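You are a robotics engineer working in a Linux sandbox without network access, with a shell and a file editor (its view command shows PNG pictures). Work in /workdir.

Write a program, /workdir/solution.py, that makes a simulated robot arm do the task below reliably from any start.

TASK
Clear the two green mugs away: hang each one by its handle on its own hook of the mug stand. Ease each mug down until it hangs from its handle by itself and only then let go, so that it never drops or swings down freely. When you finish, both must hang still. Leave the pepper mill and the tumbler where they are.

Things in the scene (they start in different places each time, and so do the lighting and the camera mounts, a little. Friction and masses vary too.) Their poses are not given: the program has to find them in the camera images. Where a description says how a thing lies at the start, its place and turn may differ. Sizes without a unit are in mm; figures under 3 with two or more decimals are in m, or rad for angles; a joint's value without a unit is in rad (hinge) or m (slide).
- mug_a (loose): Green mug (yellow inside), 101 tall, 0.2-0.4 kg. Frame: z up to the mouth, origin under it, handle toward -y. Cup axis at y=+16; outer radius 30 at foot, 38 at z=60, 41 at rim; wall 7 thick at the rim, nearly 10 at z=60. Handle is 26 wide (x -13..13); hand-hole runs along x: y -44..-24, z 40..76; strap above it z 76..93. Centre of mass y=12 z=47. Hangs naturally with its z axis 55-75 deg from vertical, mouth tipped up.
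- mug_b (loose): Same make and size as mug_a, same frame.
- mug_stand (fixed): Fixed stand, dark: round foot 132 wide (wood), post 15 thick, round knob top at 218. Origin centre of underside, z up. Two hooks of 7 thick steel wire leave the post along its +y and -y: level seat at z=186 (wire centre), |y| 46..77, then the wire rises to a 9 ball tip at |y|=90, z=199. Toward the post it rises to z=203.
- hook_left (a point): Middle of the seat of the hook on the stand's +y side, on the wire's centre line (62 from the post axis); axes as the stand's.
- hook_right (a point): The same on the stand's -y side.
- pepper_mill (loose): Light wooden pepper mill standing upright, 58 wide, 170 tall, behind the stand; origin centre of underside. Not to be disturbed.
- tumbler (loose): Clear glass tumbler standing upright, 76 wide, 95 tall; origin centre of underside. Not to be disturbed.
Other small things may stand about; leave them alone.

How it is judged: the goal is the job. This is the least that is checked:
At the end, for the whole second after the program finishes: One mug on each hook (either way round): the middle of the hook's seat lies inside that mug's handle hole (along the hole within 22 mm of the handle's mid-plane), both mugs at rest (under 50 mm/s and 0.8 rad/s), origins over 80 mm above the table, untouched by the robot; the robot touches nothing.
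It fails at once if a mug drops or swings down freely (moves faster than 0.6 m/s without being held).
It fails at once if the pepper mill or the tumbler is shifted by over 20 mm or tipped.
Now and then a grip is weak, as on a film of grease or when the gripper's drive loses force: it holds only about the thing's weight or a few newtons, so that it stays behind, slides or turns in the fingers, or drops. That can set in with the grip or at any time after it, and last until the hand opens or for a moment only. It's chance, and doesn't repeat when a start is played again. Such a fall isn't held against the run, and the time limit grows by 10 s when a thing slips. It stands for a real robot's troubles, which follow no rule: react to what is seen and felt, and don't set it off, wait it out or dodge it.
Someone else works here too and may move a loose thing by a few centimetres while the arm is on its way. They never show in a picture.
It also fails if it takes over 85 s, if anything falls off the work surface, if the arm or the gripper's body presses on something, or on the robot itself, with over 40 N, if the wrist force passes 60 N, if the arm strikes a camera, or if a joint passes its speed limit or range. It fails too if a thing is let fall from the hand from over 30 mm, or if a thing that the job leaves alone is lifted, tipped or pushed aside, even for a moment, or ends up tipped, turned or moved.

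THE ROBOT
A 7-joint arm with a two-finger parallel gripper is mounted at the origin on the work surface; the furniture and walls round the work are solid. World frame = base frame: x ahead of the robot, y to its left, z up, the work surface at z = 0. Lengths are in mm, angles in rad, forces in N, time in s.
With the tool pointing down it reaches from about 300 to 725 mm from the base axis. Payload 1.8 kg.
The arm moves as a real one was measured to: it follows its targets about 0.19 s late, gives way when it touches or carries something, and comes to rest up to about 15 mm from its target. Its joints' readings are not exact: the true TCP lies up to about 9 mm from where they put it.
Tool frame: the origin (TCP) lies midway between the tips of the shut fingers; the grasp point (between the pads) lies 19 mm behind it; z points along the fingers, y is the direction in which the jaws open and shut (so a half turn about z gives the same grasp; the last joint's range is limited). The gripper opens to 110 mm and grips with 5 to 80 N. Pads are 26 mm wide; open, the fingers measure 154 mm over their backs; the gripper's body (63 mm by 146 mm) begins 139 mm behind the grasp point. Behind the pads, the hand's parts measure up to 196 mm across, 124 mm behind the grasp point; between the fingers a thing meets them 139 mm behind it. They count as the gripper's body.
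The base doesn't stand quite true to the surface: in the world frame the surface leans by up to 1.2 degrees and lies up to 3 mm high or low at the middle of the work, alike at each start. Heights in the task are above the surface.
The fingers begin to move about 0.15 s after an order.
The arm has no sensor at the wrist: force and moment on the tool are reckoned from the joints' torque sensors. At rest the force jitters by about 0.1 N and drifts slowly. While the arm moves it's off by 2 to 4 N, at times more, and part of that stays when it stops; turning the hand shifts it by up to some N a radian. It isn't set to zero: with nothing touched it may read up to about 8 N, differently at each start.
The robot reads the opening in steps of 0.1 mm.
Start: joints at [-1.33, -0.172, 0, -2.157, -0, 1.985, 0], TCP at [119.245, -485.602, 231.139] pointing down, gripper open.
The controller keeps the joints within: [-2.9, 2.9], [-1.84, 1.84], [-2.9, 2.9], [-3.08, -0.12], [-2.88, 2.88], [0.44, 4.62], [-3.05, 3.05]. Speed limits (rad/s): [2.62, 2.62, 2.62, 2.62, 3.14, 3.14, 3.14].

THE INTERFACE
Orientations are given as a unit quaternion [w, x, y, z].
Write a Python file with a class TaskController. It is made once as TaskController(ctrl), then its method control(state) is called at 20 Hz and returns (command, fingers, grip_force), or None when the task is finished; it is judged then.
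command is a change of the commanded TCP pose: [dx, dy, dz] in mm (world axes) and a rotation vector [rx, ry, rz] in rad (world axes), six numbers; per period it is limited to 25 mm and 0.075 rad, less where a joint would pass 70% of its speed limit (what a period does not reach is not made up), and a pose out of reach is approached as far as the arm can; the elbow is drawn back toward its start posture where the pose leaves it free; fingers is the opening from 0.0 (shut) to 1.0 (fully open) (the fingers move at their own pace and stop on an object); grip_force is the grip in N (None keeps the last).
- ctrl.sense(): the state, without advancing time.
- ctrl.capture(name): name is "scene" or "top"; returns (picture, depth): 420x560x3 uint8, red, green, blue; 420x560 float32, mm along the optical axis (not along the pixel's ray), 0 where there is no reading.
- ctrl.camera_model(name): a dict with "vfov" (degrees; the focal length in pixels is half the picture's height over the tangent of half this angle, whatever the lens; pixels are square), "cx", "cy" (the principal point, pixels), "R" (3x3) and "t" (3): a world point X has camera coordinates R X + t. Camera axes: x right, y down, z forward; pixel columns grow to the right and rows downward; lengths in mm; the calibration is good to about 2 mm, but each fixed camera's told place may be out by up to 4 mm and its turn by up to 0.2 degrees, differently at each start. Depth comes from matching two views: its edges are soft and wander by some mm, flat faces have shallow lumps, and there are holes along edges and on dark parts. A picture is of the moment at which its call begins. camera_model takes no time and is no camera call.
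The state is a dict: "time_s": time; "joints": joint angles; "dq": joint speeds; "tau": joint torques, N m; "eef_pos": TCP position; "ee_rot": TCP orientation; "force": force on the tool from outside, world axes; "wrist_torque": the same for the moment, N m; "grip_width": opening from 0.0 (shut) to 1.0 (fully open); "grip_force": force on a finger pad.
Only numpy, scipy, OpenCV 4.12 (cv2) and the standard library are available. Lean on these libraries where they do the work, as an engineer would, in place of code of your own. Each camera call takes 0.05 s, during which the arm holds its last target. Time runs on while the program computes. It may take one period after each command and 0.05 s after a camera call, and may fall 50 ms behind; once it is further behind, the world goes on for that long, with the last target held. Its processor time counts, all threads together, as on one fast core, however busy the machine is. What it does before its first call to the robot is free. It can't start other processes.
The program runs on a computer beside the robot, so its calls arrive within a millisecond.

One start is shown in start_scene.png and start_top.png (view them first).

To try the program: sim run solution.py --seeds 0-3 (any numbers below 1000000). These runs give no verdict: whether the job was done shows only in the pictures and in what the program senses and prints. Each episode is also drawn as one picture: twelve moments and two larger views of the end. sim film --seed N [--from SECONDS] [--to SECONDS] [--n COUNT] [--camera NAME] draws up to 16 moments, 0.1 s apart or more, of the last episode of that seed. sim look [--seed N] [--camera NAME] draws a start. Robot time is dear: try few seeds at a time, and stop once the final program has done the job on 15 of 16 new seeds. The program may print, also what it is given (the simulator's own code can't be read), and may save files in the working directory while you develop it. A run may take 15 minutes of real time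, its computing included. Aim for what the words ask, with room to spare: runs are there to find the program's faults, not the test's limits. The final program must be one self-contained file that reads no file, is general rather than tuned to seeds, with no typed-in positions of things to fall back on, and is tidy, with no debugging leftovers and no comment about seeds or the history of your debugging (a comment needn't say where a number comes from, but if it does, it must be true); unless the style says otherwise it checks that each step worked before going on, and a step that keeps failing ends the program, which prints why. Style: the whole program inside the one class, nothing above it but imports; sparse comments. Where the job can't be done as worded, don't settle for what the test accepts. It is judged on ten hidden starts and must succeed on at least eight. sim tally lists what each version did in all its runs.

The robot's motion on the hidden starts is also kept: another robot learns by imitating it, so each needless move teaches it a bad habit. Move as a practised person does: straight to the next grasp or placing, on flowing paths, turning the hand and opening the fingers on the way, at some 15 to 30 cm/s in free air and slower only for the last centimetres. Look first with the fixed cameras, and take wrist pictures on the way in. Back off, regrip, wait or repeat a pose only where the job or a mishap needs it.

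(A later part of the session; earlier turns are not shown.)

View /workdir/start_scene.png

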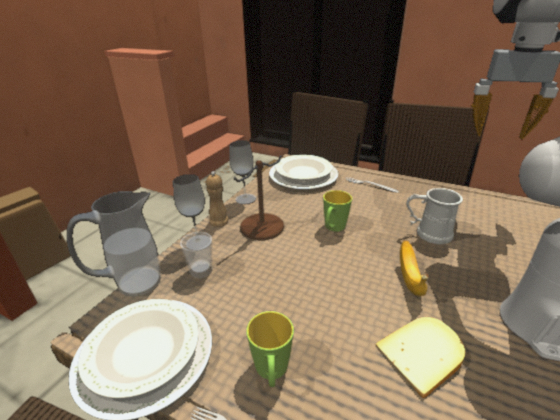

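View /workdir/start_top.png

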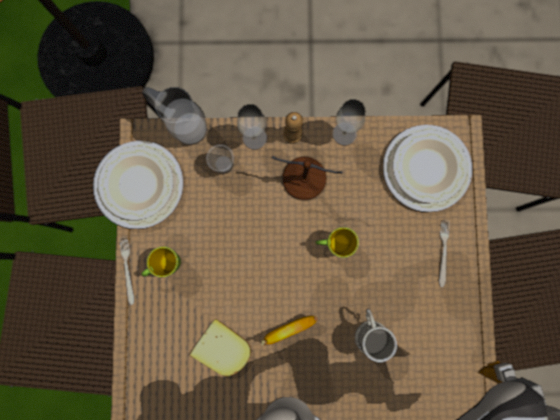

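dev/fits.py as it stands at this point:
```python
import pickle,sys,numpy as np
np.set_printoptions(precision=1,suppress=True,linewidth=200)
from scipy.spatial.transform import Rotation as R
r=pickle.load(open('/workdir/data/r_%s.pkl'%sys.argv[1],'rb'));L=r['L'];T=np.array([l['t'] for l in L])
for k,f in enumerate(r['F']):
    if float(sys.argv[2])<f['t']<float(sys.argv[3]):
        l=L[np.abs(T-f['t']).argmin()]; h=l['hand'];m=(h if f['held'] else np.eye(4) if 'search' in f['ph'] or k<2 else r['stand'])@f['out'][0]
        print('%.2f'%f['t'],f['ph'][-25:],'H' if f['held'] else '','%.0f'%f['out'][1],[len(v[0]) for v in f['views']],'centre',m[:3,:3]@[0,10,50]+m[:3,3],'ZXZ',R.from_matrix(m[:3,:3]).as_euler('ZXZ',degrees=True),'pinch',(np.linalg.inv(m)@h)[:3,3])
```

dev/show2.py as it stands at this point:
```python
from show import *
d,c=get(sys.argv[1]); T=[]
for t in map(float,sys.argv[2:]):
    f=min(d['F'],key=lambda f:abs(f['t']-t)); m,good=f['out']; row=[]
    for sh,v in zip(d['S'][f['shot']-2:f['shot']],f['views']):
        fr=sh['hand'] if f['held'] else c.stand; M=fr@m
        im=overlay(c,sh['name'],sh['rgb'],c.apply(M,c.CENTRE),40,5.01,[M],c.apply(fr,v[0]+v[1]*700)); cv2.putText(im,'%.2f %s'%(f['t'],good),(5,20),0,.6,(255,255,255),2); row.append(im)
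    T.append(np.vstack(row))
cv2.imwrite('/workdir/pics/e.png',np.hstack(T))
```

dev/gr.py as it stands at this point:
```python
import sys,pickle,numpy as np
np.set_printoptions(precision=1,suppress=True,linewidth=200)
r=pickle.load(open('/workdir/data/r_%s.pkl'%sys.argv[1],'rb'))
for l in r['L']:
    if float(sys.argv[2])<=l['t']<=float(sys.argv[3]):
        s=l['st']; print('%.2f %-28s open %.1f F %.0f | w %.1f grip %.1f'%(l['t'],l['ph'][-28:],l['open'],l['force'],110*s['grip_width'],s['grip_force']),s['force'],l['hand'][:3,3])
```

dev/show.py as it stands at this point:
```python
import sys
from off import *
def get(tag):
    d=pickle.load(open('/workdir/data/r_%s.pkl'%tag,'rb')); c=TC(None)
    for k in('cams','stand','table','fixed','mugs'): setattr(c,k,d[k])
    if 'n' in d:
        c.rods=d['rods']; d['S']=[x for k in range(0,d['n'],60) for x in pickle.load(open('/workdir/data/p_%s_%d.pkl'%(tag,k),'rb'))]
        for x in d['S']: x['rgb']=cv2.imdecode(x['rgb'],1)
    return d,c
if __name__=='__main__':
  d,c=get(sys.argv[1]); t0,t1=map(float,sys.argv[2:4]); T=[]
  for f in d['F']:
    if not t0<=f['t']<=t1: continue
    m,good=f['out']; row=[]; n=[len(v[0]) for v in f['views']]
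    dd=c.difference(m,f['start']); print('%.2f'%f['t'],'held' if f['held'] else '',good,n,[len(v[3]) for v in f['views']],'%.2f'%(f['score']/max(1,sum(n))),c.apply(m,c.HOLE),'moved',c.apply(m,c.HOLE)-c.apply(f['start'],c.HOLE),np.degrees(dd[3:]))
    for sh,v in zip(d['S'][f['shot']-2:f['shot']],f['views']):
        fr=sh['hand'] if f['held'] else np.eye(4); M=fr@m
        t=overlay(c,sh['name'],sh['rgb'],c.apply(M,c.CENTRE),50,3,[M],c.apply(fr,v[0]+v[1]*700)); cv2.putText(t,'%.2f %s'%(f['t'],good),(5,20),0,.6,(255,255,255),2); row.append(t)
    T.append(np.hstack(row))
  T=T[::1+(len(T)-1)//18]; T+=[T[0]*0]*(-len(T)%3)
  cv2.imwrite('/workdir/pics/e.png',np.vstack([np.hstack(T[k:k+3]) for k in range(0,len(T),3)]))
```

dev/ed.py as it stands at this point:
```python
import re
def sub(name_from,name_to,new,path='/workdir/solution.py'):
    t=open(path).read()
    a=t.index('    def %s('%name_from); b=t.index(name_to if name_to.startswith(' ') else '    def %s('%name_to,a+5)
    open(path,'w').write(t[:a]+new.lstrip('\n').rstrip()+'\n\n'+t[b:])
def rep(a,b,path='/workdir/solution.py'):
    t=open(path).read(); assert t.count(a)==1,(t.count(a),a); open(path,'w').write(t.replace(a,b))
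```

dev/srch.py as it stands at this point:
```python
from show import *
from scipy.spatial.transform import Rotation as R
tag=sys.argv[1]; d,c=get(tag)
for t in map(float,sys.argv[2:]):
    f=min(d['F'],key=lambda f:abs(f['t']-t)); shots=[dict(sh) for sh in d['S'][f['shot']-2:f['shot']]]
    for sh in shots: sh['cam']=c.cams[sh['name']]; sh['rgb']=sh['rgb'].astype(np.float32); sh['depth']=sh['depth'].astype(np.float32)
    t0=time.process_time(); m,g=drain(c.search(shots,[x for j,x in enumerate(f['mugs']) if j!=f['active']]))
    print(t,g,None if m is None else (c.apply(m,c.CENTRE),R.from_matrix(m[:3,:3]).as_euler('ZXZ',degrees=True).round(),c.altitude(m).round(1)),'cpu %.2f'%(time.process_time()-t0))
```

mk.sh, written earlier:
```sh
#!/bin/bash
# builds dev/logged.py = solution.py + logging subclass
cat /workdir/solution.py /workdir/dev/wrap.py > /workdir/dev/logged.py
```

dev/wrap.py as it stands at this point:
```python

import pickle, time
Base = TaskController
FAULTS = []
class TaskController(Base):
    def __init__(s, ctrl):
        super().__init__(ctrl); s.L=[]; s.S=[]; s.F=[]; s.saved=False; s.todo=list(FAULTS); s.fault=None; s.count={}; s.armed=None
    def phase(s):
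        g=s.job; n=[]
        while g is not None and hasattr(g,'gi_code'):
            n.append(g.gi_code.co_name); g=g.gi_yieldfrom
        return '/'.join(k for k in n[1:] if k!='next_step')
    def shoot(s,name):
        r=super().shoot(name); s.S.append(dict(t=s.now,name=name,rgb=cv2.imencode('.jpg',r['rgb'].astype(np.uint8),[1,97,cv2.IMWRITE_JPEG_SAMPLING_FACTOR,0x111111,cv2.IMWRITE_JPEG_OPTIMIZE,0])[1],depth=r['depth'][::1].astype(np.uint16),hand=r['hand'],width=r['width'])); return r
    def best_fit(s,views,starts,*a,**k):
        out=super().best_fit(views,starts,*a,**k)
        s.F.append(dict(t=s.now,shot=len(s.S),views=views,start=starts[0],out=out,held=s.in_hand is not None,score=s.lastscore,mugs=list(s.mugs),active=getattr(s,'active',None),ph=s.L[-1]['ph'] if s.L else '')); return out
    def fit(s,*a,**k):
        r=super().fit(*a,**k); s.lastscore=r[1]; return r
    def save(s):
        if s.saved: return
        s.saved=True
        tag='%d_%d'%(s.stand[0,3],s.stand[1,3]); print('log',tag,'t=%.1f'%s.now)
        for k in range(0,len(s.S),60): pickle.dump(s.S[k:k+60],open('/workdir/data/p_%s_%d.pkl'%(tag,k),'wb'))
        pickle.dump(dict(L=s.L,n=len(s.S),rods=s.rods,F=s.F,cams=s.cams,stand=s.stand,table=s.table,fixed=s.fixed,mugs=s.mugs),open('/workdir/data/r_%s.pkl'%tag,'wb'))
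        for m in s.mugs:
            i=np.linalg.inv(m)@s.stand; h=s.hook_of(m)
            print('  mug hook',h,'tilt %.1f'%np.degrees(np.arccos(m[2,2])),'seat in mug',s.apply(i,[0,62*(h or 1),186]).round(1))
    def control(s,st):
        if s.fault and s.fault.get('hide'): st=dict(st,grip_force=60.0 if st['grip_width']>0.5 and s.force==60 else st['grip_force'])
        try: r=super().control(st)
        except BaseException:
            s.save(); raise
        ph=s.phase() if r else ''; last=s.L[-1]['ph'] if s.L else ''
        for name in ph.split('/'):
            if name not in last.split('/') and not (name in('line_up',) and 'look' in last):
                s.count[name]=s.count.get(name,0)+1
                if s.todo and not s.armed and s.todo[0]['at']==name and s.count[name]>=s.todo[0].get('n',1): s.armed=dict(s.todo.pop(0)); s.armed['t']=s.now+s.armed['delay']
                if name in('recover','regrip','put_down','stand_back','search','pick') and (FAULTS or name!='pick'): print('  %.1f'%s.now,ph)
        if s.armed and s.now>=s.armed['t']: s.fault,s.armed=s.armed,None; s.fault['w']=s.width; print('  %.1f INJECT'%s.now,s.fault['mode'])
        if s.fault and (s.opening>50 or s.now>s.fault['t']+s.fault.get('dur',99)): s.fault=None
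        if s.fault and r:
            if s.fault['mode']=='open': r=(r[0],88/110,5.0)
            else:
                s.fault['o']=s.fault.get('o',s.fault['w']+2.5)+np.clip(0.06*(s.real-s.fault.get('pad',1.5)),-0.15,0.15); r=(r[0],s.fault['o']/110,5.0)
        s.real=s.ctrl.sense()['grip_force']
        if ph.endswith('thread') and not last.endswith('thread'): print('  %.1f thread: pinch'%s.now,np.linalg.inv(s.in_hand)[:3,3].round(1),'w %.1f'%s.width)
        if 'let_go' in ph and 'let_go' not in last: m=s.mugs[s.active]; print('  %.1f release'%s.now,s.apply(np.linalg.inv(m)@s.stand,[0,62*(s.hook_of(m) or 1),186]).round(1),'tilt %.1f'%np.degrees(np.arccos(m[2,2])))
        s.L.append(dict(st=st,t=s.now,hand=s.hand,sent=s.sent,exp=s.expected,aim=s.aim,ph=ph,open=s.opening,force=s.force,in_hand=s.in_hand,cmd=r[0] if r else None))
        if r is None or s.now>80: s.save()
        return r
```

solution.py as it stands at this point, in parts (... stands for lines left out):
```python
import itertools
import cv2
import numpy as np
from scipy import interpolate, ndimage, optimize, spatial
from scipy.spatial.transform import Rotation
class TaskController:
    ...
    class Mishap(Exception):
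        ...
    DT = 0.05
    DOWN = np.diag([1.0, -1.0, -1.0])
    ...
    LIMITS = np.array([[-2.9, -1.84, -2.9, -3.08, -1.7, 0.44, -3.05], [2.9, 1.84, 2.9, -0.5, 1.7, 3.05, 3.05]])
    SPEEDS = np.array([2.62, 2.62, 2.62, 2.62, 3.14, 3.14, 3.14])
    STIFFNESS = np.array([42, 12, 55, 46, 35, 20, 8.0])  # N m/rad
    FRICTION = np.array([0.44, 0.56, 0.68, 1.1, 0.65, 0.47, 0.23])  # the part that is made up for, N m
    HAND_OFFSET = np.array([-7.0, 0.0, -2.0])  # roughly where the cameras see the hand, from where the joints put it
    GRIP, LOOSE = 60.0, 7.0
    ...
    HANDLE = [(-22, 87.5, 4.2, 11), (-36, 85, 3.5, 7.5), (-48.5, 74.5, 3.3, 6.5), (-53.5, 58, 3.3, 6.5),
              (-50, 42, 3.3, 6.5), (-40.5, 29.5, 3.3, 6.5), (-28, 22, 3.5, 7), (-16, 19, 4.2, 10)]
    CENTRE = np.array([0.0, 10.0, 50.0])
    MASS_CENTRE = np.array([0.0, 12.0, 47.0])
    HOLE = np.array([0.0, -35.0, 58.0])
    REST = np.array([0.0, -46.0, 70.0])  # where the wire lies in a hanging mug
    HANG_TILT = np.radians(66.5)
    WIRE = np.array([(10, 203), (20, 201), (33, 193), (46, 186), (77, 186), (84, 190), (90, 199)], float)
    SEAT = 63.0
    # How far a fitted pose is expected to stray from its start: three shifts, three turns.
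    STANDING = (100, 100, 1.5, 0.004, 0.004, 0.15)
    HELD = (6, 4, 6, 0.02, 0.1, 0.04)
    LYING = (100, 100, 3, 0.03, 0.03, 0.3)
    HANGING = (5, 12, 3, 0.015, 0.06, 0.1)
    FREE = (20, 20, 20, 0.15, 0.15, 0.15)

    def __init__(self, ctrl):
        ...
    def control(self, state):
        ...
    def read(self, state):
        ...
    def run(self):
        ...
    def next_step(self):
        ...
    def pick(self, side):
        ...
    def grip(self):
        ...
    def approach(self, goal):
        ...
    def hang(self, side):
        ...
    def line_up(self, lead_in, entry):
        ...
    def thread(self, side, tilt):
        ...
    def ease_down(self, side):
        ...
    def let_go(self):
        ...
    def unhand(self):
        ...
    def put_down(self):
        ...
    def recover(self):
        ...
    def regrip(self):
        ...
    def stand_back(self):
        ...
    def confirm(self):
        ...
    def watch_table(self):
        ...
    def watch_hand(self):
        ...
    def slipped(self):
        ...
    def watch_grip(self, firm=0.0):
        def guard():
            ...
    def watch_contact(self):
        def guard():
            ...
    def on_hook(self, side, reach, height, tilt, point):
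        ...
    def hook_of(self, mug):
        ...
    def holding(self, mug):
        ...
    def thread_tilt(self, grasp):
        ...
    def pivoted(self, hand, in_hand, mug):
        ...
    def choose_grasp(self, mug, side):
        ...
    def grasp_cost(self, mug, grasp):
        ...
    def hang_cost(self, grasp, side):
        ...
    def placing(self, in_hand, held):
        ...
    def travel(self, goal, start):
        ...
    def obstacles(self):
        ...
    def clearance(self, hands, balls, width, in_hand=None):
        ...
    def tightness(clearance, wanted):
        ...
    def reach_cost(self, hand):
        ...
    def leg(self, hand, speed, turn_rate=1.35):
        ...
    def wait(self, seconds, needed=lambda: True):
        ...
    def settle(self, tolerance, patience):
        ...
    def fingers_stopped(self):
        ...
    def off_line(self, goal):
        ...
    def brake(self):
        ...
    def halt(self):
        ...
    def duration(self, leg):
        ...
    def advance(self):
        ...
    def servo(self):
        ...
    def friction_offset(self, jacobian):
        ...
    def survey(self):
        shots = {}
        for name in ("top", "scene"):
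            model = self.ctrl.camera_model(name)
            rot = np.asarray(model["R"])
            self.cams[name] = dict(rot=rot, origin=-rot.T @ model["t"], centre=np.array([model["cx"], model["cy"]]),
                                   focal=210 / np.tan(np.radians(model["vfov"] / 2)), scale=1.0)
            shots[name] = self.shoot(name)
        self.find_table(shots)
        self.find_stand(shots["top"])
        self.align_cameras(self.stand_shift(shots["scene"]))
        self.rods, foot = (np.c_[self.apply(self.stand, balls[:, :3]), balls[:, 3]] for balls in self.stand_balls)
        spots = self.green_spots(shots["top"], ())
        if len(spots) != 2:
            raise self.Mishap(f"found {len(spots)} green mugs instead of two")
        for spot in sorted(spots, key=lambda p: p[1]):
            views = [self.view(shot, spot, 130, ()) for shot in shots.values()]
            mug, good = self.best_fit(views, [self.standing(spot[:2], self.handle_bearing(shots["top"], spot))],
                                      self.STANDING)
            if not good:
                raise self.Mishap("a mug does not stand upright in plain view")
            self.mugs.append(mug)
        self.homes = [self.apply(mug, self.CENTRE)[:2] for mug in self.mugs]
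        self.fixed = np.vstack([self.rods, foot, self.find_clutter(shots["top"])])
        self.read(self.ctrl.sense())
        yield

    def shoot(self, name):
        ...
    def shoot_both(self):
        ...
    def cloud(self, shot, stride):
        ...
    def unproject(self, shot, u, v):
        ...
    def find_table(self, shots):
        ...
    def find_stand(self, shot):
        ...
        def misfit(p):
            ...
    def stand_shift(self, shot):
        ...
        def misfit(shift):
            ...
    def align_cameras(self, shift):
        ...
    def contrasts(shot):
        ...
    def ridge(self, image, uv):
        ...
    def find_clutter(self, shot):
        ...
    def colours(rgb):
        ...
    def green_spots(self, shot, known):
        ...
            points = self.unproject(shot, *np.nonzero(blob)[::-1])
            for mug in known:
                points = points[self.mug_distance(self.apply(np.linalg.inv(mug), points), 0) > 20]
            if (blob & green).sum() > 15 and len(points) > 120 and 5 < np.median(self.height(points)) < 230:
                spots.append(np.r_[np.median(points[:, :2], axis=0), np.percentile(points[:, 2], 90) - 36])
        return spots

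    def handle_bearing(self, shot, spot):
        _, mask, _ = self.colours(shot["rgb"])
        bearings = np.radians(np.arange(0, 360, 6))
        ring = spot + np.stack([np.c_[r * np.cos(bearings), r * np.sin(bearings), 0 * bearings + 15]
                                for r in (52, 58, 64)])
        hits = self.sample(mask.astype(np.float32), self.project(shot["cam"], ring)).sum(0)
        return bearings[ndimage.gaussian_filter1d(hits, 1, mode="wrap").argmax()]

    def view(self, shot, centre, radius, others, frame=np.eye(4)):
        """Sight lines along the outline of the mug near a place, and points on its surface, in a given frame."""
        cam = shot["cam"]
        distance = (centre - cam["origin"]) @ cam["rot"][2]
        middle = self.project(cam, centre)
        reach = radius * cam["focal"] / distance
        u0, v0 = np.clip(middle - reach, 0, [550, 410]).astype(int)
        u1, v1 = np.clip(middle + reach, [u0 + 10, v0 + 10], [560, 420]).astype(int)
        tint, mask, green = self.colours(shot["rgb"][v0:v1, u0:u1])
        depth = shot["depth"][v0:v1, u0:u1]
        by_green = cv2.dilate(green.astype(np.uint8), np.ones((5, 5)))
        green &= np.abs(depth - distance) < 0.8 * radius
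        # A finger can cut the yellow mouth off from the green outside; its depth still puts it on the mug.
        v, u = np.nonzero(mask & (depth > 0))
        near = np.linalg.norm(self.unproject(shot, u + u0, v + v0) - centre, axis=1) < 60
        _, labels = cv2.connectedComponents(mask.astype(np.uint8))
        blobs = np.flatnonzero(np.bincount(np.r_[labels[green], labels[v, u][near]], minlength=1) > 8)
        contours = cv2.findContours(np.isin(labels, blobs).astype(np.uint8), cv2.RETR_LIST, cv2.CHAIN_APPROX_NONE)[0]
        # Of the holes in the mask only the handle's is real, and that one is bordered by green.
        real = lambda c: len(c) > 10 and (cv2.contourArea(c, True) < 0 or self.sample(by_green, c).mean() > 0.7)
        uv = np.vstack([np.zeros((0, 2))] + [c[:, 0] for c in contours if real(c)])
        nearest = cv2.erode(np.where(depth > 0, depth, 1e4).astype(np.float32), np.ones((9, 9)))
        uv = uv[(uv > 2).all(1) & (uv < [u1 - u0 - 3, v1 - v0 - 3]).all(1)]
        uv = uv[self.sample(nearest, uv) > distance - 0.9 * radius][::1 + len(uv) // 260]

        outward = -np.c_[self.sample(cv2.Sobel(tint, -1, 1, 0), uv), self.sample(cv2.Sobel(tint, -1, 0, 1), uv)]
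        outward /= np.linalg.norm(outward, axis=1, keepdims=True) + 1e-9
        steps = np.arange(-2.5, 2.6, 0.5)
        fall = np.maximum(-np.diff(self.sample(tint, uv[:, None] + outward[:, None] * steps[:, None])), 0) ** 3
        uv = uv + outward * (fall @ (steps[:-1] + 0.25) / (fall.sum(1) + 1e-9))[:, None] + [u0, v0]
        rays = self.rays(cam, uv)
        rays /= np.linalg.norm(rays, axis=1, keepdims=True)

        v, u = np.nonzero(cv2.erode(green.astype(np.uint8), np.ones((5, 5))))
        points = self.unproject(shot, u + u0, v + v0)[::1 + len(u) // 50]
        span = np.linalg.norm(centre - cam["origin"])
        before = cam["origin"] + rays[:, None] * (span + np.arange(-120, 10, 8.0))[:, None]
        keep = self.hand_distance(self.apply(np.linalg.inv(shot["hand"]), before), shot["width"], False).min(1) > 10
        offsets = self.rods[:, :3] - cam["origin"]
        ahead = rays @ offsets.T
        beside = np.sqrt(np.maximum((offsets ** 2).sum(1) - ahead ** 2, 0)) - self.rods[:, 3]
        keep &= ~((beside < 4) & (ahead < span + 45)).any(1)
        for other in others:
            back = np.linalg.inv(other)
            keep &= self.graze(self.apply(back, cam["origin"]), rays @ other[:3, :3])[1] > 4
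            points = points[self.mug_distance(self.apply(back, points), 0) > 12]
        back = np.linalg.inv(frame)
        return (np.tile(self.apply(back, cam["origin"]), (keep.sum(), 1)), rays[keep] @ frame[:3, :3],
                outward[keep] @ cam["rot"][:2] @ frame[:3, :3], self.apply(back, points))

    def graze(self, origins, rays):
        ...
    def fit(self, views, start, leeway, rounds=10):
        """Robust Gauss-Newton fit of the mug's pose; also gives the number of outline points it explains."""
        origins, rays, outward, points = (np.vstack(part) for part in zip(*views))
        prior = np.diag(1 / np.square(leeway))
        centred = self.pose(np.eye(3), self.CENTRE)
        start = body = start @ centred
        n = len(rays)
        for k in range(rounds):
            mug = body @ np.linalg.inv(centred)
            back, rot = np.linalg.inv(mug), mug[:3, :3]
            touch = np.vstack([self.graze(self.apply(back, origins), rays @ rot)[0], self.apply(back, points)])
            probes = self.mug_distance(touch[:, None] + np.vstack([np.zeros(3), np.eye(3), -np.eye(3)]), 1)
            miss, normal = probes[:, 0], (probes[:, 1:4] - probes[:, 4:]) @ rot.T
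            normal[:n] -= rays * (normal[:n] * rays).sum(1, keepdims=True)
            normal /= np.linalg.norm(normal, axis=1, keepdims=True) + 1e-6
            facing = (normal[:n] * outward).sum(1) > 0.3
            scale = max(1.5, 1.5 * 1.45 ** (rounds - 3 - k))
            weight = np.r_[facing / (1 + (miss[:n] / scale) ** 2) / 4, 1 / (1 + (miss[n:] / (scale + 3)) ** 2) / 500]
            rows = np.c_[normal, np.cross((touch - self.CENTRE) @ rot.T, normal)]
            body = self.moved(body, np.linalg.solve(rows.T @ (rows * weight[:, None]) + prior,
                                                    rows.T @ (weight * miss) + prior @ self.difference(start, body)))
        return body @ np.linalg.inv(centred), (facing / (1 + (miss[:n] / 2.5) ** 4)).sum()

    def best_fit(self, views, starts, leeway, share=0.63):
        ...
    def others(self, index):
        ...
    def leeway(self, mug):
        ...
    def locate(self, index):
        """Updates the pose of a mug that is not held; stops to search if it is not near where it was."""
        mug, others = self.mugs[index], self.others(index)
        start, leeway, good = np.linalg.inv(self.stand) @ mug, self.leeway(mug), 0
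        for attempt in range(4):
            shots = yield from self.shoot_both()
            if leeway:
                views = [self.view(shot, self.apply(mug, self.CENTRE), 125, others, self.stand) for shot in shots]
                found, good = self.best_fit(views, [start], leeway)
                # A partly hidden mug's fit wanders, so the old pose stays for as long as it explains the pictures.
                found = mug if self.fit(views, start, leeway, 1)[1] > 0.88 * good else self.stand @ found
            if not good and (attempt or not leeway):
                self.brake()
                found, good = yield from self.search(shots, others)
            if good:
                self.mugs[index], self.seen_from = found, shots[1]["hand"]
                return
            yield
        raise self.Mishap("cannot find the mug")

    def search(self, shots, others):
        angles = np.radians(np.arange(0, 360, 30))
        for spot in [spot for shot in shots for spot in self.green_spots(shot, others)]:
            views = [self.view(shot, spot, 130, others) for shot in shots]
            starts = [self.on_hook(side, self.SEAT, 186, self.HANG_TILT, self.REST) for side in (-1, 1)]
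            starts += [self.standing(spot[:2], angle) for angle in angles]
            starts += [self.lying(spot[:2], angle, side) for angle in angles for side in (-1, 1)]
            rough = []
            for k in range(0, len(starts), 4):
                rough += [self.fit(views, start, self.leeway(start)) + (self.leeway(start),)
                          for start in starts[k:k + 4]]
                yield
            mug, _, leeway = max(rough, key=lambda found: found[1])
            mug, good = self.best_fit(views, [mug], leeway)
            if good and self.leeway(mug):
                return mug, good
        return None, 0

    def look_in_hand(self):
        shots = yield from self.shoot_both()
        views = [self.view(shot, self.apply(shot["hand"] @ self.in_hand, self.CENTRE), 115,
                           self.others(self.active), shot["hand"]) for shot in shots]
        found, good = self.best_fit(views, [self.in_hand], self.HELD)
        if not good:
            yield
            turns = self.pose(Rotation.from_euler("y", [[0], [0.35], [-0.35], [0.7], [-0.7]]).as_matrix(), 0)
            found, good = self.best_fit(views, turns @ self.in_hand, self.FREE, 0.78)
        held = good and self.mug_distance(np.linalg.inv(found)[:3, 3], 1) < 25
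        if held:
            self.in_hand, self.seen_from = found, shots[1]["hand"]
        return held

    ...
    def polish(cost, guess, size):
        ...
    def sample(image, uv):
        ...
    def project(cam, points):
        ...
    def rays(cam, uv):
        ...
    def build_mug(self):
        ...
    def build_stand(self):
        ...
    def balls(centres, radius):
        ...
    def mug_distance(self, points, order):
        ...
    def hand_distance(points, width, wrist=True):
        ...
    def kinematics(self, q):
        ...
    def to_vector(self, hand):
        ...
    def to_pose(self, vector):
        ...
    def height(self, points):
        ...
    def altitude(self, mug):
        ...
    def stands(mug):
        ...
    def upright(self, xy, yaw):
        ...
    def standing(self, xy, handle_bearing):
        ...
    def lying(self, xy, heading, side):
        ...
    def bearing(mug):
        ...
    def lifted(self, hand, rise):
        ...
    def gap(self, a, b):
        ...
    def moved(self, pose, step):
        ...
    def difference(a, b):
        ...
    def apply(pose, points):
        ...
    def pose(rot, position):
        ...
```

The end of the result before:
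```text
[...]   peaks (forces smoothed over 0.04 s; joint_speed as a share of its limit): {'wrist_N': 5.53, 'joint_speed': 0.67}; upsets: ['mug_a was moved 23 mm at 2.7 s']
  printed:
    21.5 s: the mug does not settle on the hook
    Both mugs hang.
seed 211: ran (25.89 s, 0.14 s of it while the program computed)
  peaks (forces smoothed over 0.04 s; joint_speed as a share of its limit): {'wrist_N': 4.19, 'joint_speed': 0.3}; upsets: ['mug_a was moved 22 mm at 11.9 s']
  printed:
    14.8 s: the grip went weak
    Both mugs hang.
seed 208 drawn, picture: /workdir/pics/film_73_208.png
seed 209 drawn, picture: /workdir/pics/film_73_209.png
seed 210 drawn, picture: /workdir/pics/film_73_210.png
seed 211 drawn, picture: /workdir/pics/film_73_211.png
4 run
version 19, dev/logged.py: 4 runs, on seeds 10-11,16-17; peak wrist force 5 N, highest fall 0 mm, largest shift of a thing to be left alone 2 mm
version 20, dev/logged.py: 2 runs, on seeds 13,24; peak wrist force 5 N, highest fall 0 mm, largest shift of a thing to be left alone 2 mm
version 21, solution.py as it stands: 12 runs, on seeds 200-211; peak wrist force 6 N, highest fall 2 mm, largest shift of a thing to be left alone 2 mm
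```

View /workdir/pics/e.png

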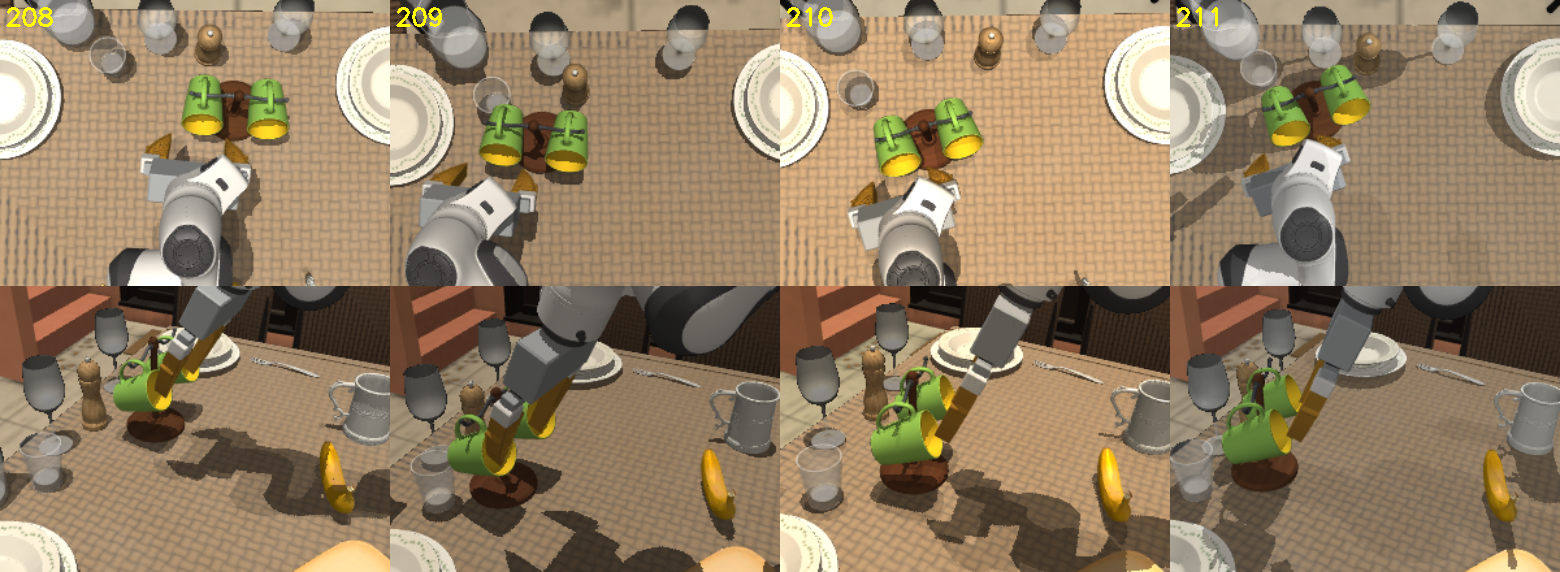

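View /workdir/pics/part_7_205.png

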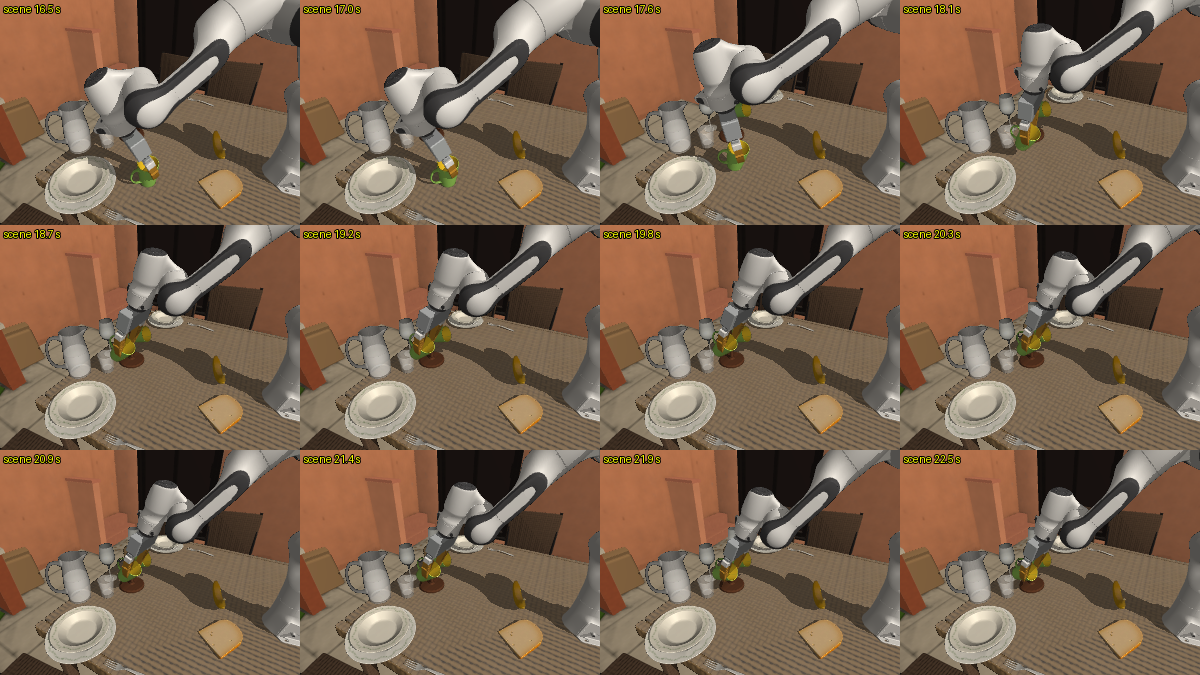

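```bash
cd /workdir && sim film --seed 210 --from 18 --to 48 --n 16;  sim film --seed 210 --from 18 --to 25 --n 12 --camera top
```

View /workdir/pics/part_8_210.png

View /workdir/pics/part_9_210.png

```text
picture: /workdir/pics/part_8_210.png
picture: /workdir/pics/part_9_210.png
```

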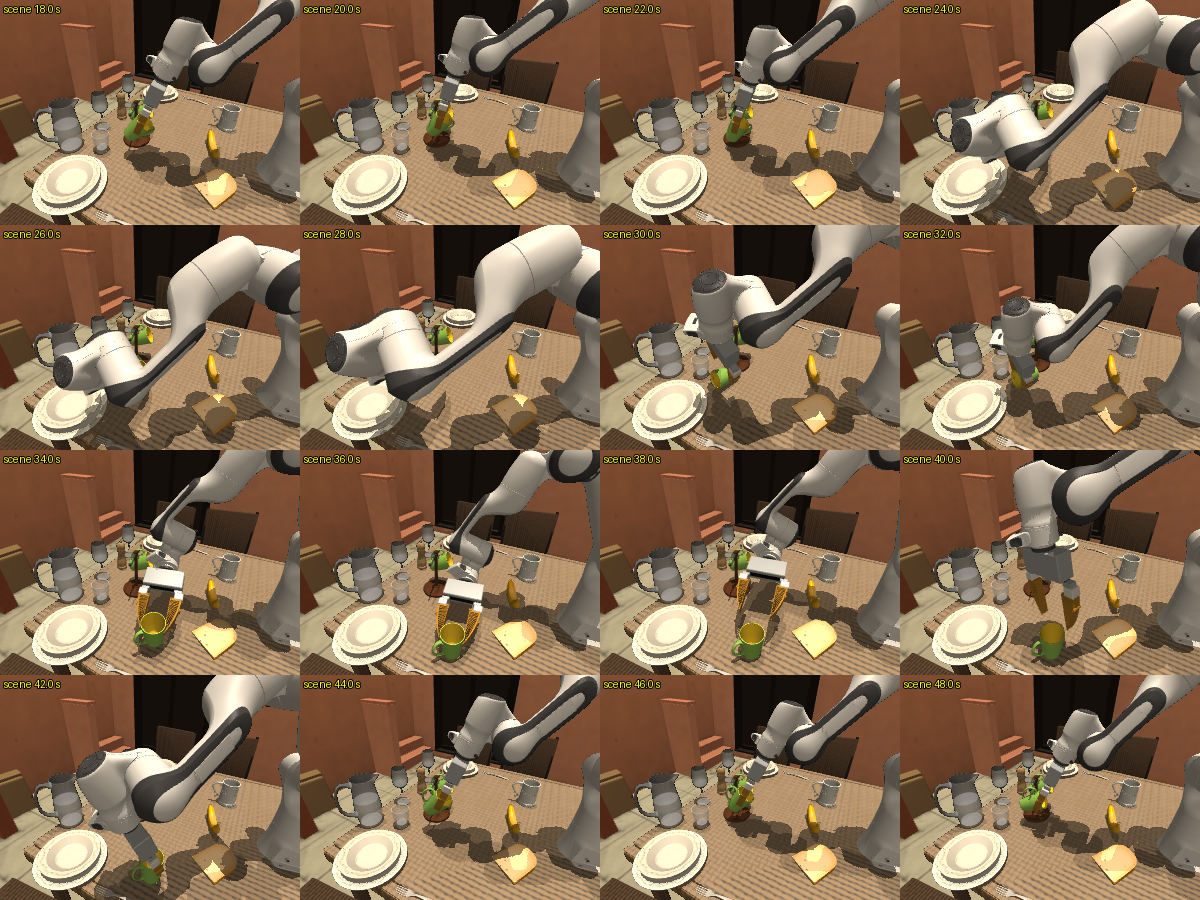

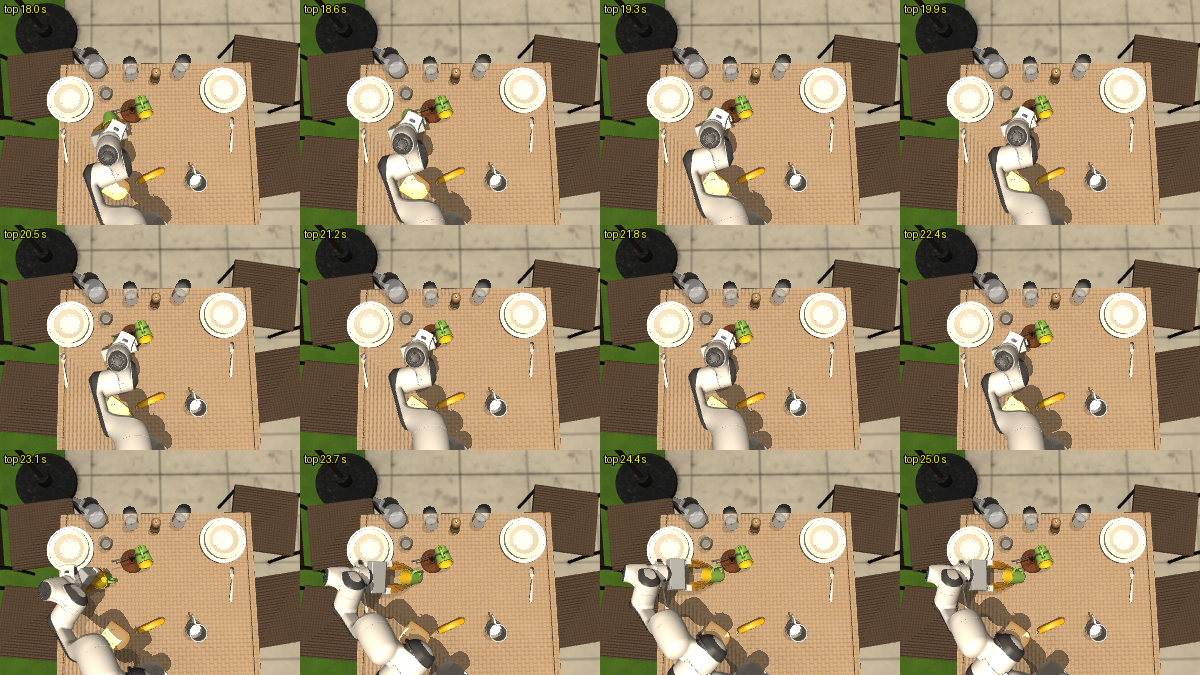

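```bash
cd /workdir && dev/mk.sh; sed -i 's/if r is None or s.now>80: s.save()/if r is None or s.now>23: s.save(); return None/' dev/logged.py; sim run dev/logged.py --seeds 210; cd dev; T=$(ls -t ../data/r_* | head -1 | sed 's/.*r_//;s/.pkl//'); echo $T; python3 fits.py $T 12 23
```

```text
seed 210: ran (24.31 s, 0.16 s of it while the program computed)
  peaks (forces smoothed over 0.04 s; joint_speed as a share of its limit): {'wrist_N': 3.99, 'joint_speed': 0.49}; upsets: ['mug_a was moved 23 mm at 2.7 s']
  printed:
      7.4 thread: pinch [ 2.4 21.4 74.4] w 76.7
      10.3 release [  0.8 -44.4  75.5] tilt 61.1
      18.4 thread: pinch [ 5.3  0.9 80.9] w 76.5
    21.4 s: the mug does not settle on the hook
      21.4 recover/fingers_stopped
      21.7 recover/put_down/settle
    log 609_85 t=23.0
      mug hook -1 tilt 64.2 seat in mug [ -1.4 -46.4  73.4]
      mug hook None tilt 1.2 seat in mug [ 177.9 -220.7  187.8]
seed 210 drawn, picture: /workdir/pics/film_74_210.png
1 run
609_85
12.46 pick  160 [106, 69] centre [624.1  24.2 122.8] ZXZ [-71.3  64.2 179. ] pinch [105.4  -4.9 165.5]
13.16 pick  236 [106, 199] centre [385.8 349.5  53.9] ZXZ [ 24.3   1.5 -15.7] pinch [  34.1 -116.   187.2]
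13.46 pick  235 [106, 199] centre [385.9 349.4  54. ] ZXZ [ 24.    1.5 -14.8] pinch [ 19.5 -61.8 184.1]
13.76 pick  215 [70, 198] centre [385.8 349.4  53.9] ZXZ [ 24.7   1.5 -15.7] pinch [  6.5 -13.8 182. ]
14.06 pick  168 [19, 197] centre [385.1 351.7  56.5] ZXZ [ 31.6   1.3 -19.3] pinch [ -2.6  15.8 160.7]
14.36 pick  165 [17, 197] centre [384.8 351.7  56.7] ZXZ [ 31.3   1.3 -21.8] pinch [ -1.7  15.  137. ]
14.66 pick  163 [17, 193] centre [385.1 351.6  56.5] ZXZ [ 30.9   1.3 -19. ] pinch [ -1.5  15.8 111.7]
17.11 hang/line_up H 0 [31, 150] centre [483.6 247.6 132.8] ZXZ [-92.6  51.4 162.3] pinch [ 3.5 -9.3 75.9]
17.16 hang/line_up H 0 [31, 150] centre [487.5 243.8 134.9] ZXZ [-92.7  51.7 165. ] pinch [ 1.9 -9.  76.2]
17.46 hang/line_up H 0 [37, 150] centre [513.2 217.9 148.2] ZXZ [-80.7  50.8 170.9] pinch [ 4.  -2.4 78.9]
17.51 hang/line_up H 0 [37, 150] centre [517.7 212.7 150.2] ZXZ [-82.1  50.9 162.4] pinch [ 5.8 -1.  79.2]
17.81 hang/line_up H 76 [42, 53] centre [538.9 190.  155.6] ZXZ [-74.2  46.3 178.4] pinch [ 4.4  3.3 80. ]
18.11 hang/line_up H 68 [35, 50] centre [548.2 183.  152.9] ZXZ [-74.   45.5 178.7] pinch [ 5.2  3.2 80.4]
18.41 hang/line_up H 63 [31, 52] centre [554.4 185.2 160.8] ZXZ [-74.6  44.9 177.9] pinch [ 5.3  0.9 80.9]
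20.06 k_in_hand/shoot_both/wait H 38 [6, 54] centre [568.2 139.3 138.5] ZXZ [-73.3  42.6 178. ] pinch [ 2.9  1.7 80. ]
21.36 k_in_hand/shoot_both/wait H 0 [0, 61] centre [577.3 142.2 111.3] ZXZ [-74.5  39.4 179.4] pinch [ 0.2 -1.1 76.2]
21.41 ng/ease_down/look_in_hand H 0 [0, 61] centre [567.5 163.2 128.2] ZXZ [ -95.2   33.9 -166.5] pinch [-24.4   6.2  56.2]
21.66 k_in_hand/shoot_both/wait H 0 [0, 60] centre [577.3 142.8 111.9] ZXZ [-74.2  39.3 179.6] pinch [-0.3 -1.  75.7]
21.71 recover/look_in_hand H 0 [0, 60] centre [577.4 141.9 110.8] ZXZ [-78.5  37.2 168.9] pinch [ 2.1 -0.6 76.9]
```

```bash
cd /workdir/dev && python3 show2.py 609_85 17.11 17.81 18.41 21.36; python3 gr.py 609_85 14.6 18.5 | awk 'NR%3==0'
```

View /workdir/pics/e.png

```text
14.76 pick/grip/settle/wait        open 110.0 F 5 | w 109.9 grip 0.0 [ 1.1 -1.9 -0. ] [382.8 354.7 106.8]
14.91 pick/grip/settle/wait        open 110.0 F 5 | w 109.9 grip 0.0 [ 3.1 -1.1  0.4] [383.3 354.2  92.4]
15.06 pick/grip                    open 96.0 F 60 | w 109.9 grip 0.0 [ 1.8 -0.7  0.3] [383.1 354.4  84.2]
15.21 pick/grip                    open 75.0 F 60 | w 105.7 grip 0.0 [ 2.2 -0.6  1.4] [383.4 354.6  82.7]
15.36 pick/grip/wait               open 0.0 F 60 | w 86.0 grip 0.0 [ 2.  -0.7  0.4] [384.  354.6  82.8]
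15.51 pick/grip/fingers_stopped    open 0.0 F 60 | w 76.5 grip 59.9 [ 1.1 -1.5  3.1] [384.1 354.5  82.7]
15.66 hang/line_up                 open 0.0 F 60 | w 76.5 grip 59.9 [ 1.4 -1.2  2.3] [384.3 354.6  82.7]
15.81 hang/line_up                 open 0.0 F 60 | w 76.5 grip 59.9 [ 2.  -0.8 -1.5] [384.6 354.6  82.9]
15.96 hang/line_up                 open 0.0 F 60 | w 76.5 grip 59.9 [ 0.7 -1.3 -4.1] [385.5 353.8  86.9]
16.11 hang/line_up                 open 0.0 F 60 | w 76.5 grip 59.9 [ 1.6 -0.4 -2.3] [390.3 351.1 101. ]
16.26 hang/line_up                 open 0.0 F 60 | w 76.5 grip 59.9 [ 0.1 -2.3 -2.5] [400.7 342.5 118.9]
16.41 hang/line_up                 open 0.0 F 60 | w 76.5 grip 59.9 [ 0.7 -0.1 -1.3] [413.3 327.2 131.4]
16.56 hang/line_up                 open 0.0 F 60 | w 76.5 grip 59.9 [ 1.8 -0.  -1.6] [425.  308.2 137.8]
16.71 hang/line_up                 open 0.0 F 60 | w 76.5 grip 59.9 [ 0.8 -0.1 -2.4] [440.7 290.4 144.5]
16.86 hang/line_up                 open 0.0 F 60 | w 76.5 grip 59.9 [-0.1  0.4 -2.4] [454.2 272.6 152. ]
17.11 hang/line_up                 open 0.0 F 60 | w 76.5 grip 59.9 [ 0.2 -0.5 -2.3] [475.5 245.4 164.1]
17.31 hang/line_up                 open 0.0 F 60 | w 76.5 grip 59.9 [-0.1 -0.3 -2.5] [487.4 230.3 170.9]
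17.51 hang/line_up                 open 0.0 F 60 | w 76.5 grip 59.9 [ 0.8 -0.5 -1.2] [502.6 212.8 178.1]
17.71 hang/line_up                 open 0.0 F 60 | w 76.5 grip 59.9 [ 0.1 -1.6 -2.4] [516.5 195.8 181.9]
17.96 hang/line_up                 open 0.0 F 60 | w 76.5 grip 59.9 [-0.9 -1.3 -3.3] [526.9 183.9 179. ]
18.16 hang/line_up                 open 0.0 F 60 | w 76.5 grip 59.9 [-0.8 -2.  -3. ] [530.9 183.2 179.8]
18.41 hang/thread                  open 0.0 F 60 | w 76.5 grip 59.9 [ 0.3 -1.5 -2.4] [538.4 185.9 189.2]
```

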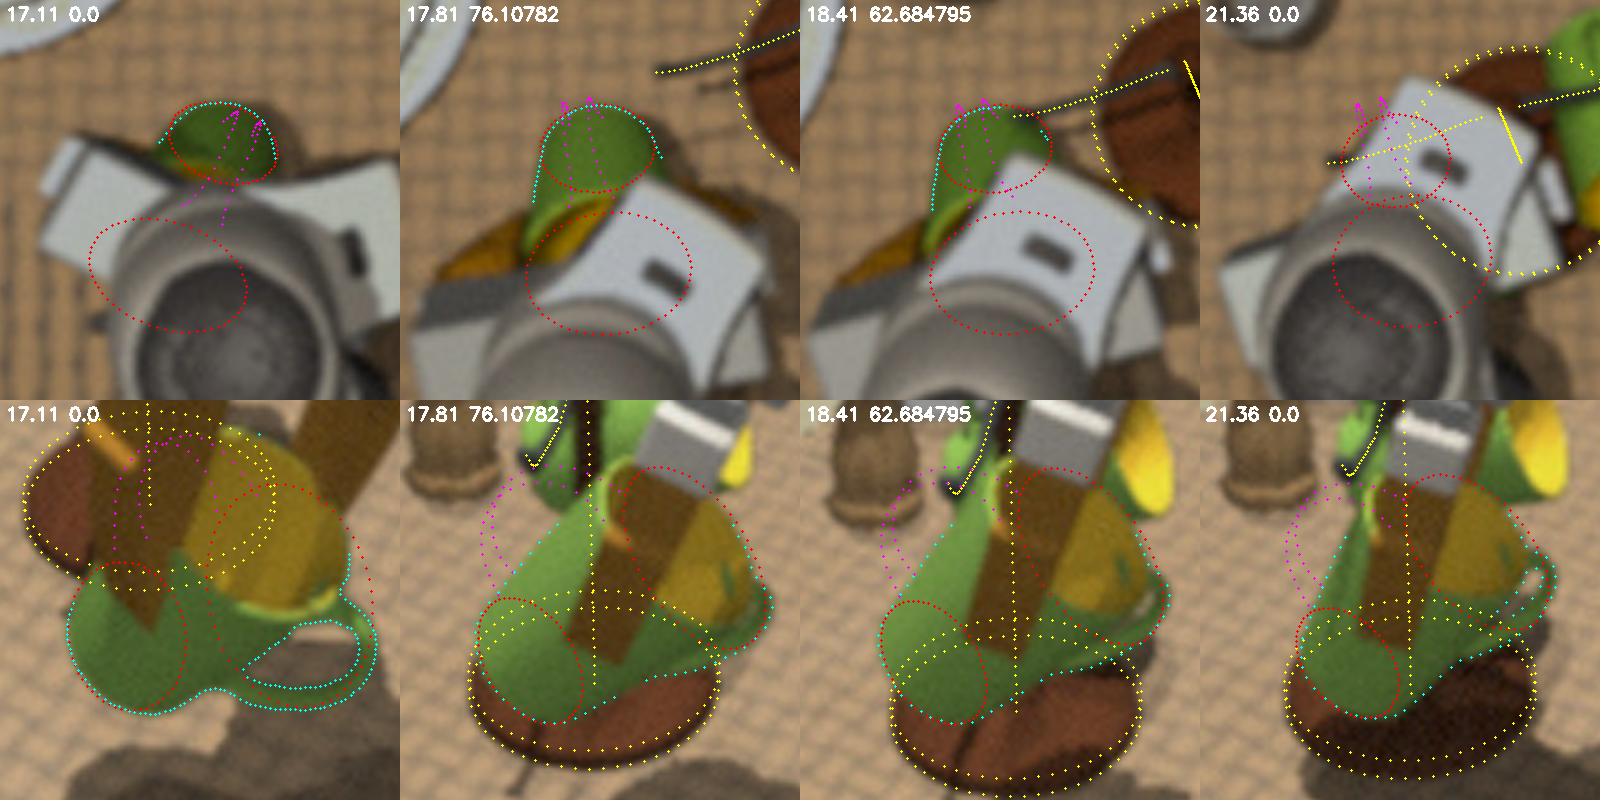

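```bash
cd /workdir/dev && cat > st210.py <<'E'
from show import *
d,c=get('609_85'); f=d['F'][1]; row=[]
for sh,v in zip(d['S'][:2],f['views']):
    M=f['out'][0]; row.append(overlay(c,sh['name'],sh['rgb'],c.apply(M,c.CENTRE),50,5,[M],v[0]+v[1]*700))
m=c.colours(d['S'][0]['rgb'].astype(np.float32))[1]; row.append(overlay(c,'top',np.dstack([m*255]*3),c.apply(M,c.CENTRE),50,5,[M]))
cv2.imwrite('/workdir/pics/e.png',np.hstack(row))
E
python3 st210.py
```

View /workdir/pics/e.png

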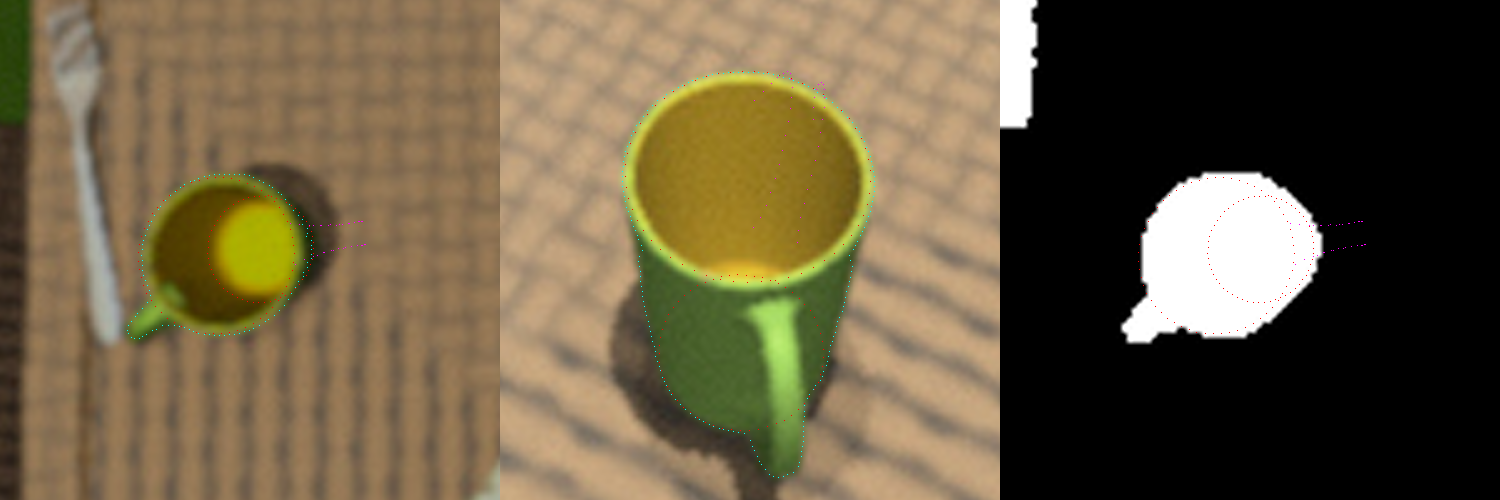

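```bash
cd /workdir/dev && cp ../solution.py v21.py && cat > e22.py <<'E'
from ed import *
t=open('/workdir/solution.py').read(); a=t.index('    def handle_bearing'); b=t.index('    def view('); open('/workdir/solution.py','w').write(t[:a]+t[b:])
rep('''            mug, good = self.best_fit(views, [self.standing(spot[:2], self.handle_bearing(shots["top"], spot))],
                                      self.STANDING)
''','''            starts = [self.standing(spot[:2], bearing) for bearing in self.BEARINGS]
            mug, good = self.best_fit(views, starts, self.STANDING)
''')
rep('''    SEAT = 63.0
''','''    SEAT = 63.0
    BEARINGS = np.radians(np.arange(0, 360, 30))
''')
rep('''        """Sight lines along the outline of the mug near a place, and points on its surface, in a given frame."""
''','''        """In a given frame: sight lines along a mug's outline, points on its surface and a test for empty space."""
''')
rep('''        back = np.linalg.inv(frame)
        return (np.tile(self.apply(back, cam["origin"]), (keep.sum(), 1)), rays[keep] @ frame[:3, :3],
                outward[keep] @ cam["rot"][:2] @ frame[:3, :3], self.apply(back, points))
''','''        background = depth * (1 - cv2.dilate(mask.astype(np.uint8), np.ones((5, 5))))

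        def empty(places):
            places = self.apply(frame, places)
            seen = self.sample(background, self.project(cam, places) - [u0, v0])
            return seen > (places - cam["origin"]) @ cam["rot"][2] + 20

        back = np.linalg.inv(frame)
        return (np.tile(self.apply(back, cam["origin"]), (keep.sum(), 1)), rays[keep] @ frame[:3, :3],
                outward[keep] @ cam["rot"][:2] @ frame[:3, :3], self.apply(back, points), empty)
''')
rep('''        """Robust Gauss-Newton fit of the mug's pose; also gives the number of outline points it explains."""
        origins, rays, outward, points = (np.vstack(part) for part in zip(*views))
''','''        """Robust fit of the mug's pose. Scores the outline points it explains, or zero if no handle is there."""
        *parts, tests = zip(*views)
        origins, rays, outward, points = map(np.vstack, parts)
''')
rep('''        return body @ np.linalg.inv(centred), (facing / (1 + (miss[:n] / 2.5) ** 4)).sum()
''','''        missing = max(empty(self.apply(mug, self.handle)).mean() for empty in tests)
        return body @ np.linalg.inv(centred), (facing / (1 + (miss[:n] / 2.5) ** 4)).sum() * (missing < 0.3)
''')
rep('''        angles = np.radians(np.arange(0, 360, 30))
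        for spot''','''        for spot''')
rep("for angle in angles]\n","for angle in self.BEARINGS]\n")
rep("for angle in angles for side","for angle in self.BEARINGS for side")
rep('''            mug, _, leeway = max(rough, key=lambda found: found[1])
            mug, good = self.best_fit(views, [mug], leeway)
            if good and self.leeway(mug):
''','''            mug, score, leeway = max(rough, key=lambda found: found[1])
            rival = max((found[1] for found in rough if self.gap(found[0], mug) > 50), default=0)
            mug, good = self.best_fit(views, [mug], leeway)
            if good and self.leeway(mug) and rival < 0.96 * score:
''')
rep("for attempt in range(4):","for attempt in range(3):")
rep('''            turns = self.pose(Rotation.from_euler("y", [[0], [0.35], [-0.35], [0.7], [-0.7]]).as_matrix(), 0)
            found, good = self.best_fit(views, turns @ self.in_hand, self.FREE, 0.78)
''','''            swings = self.pose(Rotation.from_euler("y", [[0], [0.35], [-0.35], [0.7], [-0.7]]).as_matrix(), 0)
            spins, axis = Rotation.from_euler("z", self.BEARINGS[2::2, None]).as_matrix(), [0, 16, 0]
            starts = [*swings @ self.in_hand, *self.in_hand @ self.pose(spins, axis - spins @ axis)]
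            found, good = self.best_fit(views, starts, self.FREE, 0.78)
''')
E
python3 e22.py; sed -i 's/views=views,start/views=[v[:4] for v in views],start/' wrap.py
cat > miss.py <<'E'
from show import *
import glob,os,v21
from scipy.spatial.transform import Rotation as R
for i in [*range(28),*range(100,104)]:
    o=[]
    for K in (TC,v21.TaskController):
        d=load(i); c=K(Fake(d)); c.read(d["st"]); t=time.process_time(); drain(c.survey()); o.append((c,time.process_time()-t))
    print('%.1f'%max(c.gap(a,b) for a,b in zip(o[0][0].mugs,o[1][0].mugs)),end=' ')
print('cpu',o[0][1],o[1][1])
for fn in sorted(glob.glob('/workdir/data/r_*_*.pkl'),key=os.path.getmtime)[-14:]:
    tag=fn.split('r_')[-1][:-4]; d,c=get(tag); out=[]
    for k,f in enumerate(d['F']):
        if not f['out'][1] or 'search' in f['ph']: continue
        shots=[dict(sh) for sh in d['S'][f['shot']-2:f['shot']]]; m=[]
        for sh in shots:
            sh['cam']=c.cams[sh['name']]; sh['rgb']=sh['rgb'].astype(np.float32); sh['depth']=sh['depth'].astype(np.float32)
            M=(sh['hand'] if f['held'] else c.stand if k>1 else np.eye(4))@f['out'][0]
            m.append(c.view(sh,c.apply(M,c.CENTRE),120,())[4](c.apply(M,c.handle)).mean())
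        out.append((round(float(max(m)),2),round(f['t'],1)))
    print(tag,len(out),sorted(out)[::-1][:9 if tag=='609_85' else 3])
E
python3 miss.py; python3 srch.py 609_85 0.1 13.16 14.36; python3 srch.py 610_29 9 29.3;  python3 srch.py 580_78 9.7 11.5 12.5; python3 srch.py 614_83 8.2 27.3;  python3 srch.py 618_-66 10.7
```

```text
0.4 0.4 0.7 0.6 0.5 1.1 0.5 0.6 0.1 0.7 1.2 0.2 1.0 0.3 0.1 0.3 0.6 0.7 0.6 0.2 0.2 0.4 0.4 0.6 0.4 0.5 0.6 0.5 0.3 0.3 0.6 0.4 cpu 0.5607231799999965 0.3368593699999991
585_80 43 [(0.0, 32.8), (0.0, 32.6), (0.0, 32.4)]
580_78 55 [(0.0, 43.5), (0.0, 43.3), (0.0, 41.4)]
628_103 43 [(0.0, 37.6), (0.0, 37.4), (0.0, 35.5)]
610_29 54 [(0.0, 40.7), (0.0, 40.5), (0.0, 40.3)]
614_83 46 [(0.0, 30.4), (0.0, 30.1), (0.0, 29.9)]
618_-66 34 [(0.0, 27.1), (0.0, 26.9), (0.0, 26.6)]
629_72 35 [(0.0, 24.0), (0.0, 23.8), (0.0, 23.6)]
542_-105 34 [(0.0, 25.3), (0.0, 25.1), (0.0, 24.9)]
707_-56 34 [(0.0, 25.4), (0.0, 25.2), (0.0, 25.0)]
473_95 30 [(0.0, 23.2), (0.0, 23.0), (0.0, 21.1)]
623_-107 39 [(0.03, 16.4), (0.0, 28.6), (0.0, 28.4)]
555_36 34 [(0.0, 23.9), (0.0, 23.7), (0.0, 23.5)]
641_-75 33 [(0.0, 26.2), (0.0, 26.0), (0.0, 25.8)]
609_85 24 [(0.6, 13.2), (0.53, 0.1), (0.5, 18.4), (0.45, 18.1), (0.45, 17.8), (0.35, 20.1), (0.0, 14.7), (0.0, 14.4), (0.0, 14.1)]
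0.1 196.83743 (array([ 602.72, -148.59,   43.35]), array([  16.,    1., -174.]), np.float64(-2.5)) cpu 0.43
13.16 277.4324 (array([381.55, 359.73,  54.15]), array([  13.,    2., -155.]), np.float64(-0.9)) cpu 0.51
14.36 201.97804 (array([381.68, 359.44,  52.97]), array([  21.,    1., -163.]), np.float64(-1.9)) cpu 0.38
9.0 148.34955 (array([ 511.84, -163.88,   47.86]), array([  22.,    1., -160.]), np.float64(2.0)) cpu 0.28
29.3 163.4975 (array([557.93, 181.45,  52.77]), array([30.,  1., 22.]), np.float64(2.1)) cpu 0.28
9.7 155.70813 (array([630.46, -34.85,  29.68]), array([178.,  81.,  61.]), np.float64(-4.3)) cpu 0.30
11.5 157.78423 (array([630.42, -34.68,  29.64]), array([177.,  81.,  61.]), np.float64(-4.4)) cpu 0.30
12.5 134.639 (array([630.66, -33.21,  29.39]), array([177.,  81.,  62.]), np.float64(-3.4)) cpu 0.26
8.2 148.64287 (array([467.57, -46.81,  48.45]), array([78.,  1., 19.]), np.float64(-1.2)) cpu 0.24
27.3 0 None cpu 0.50
10.7 0 None cpu 0.67
```

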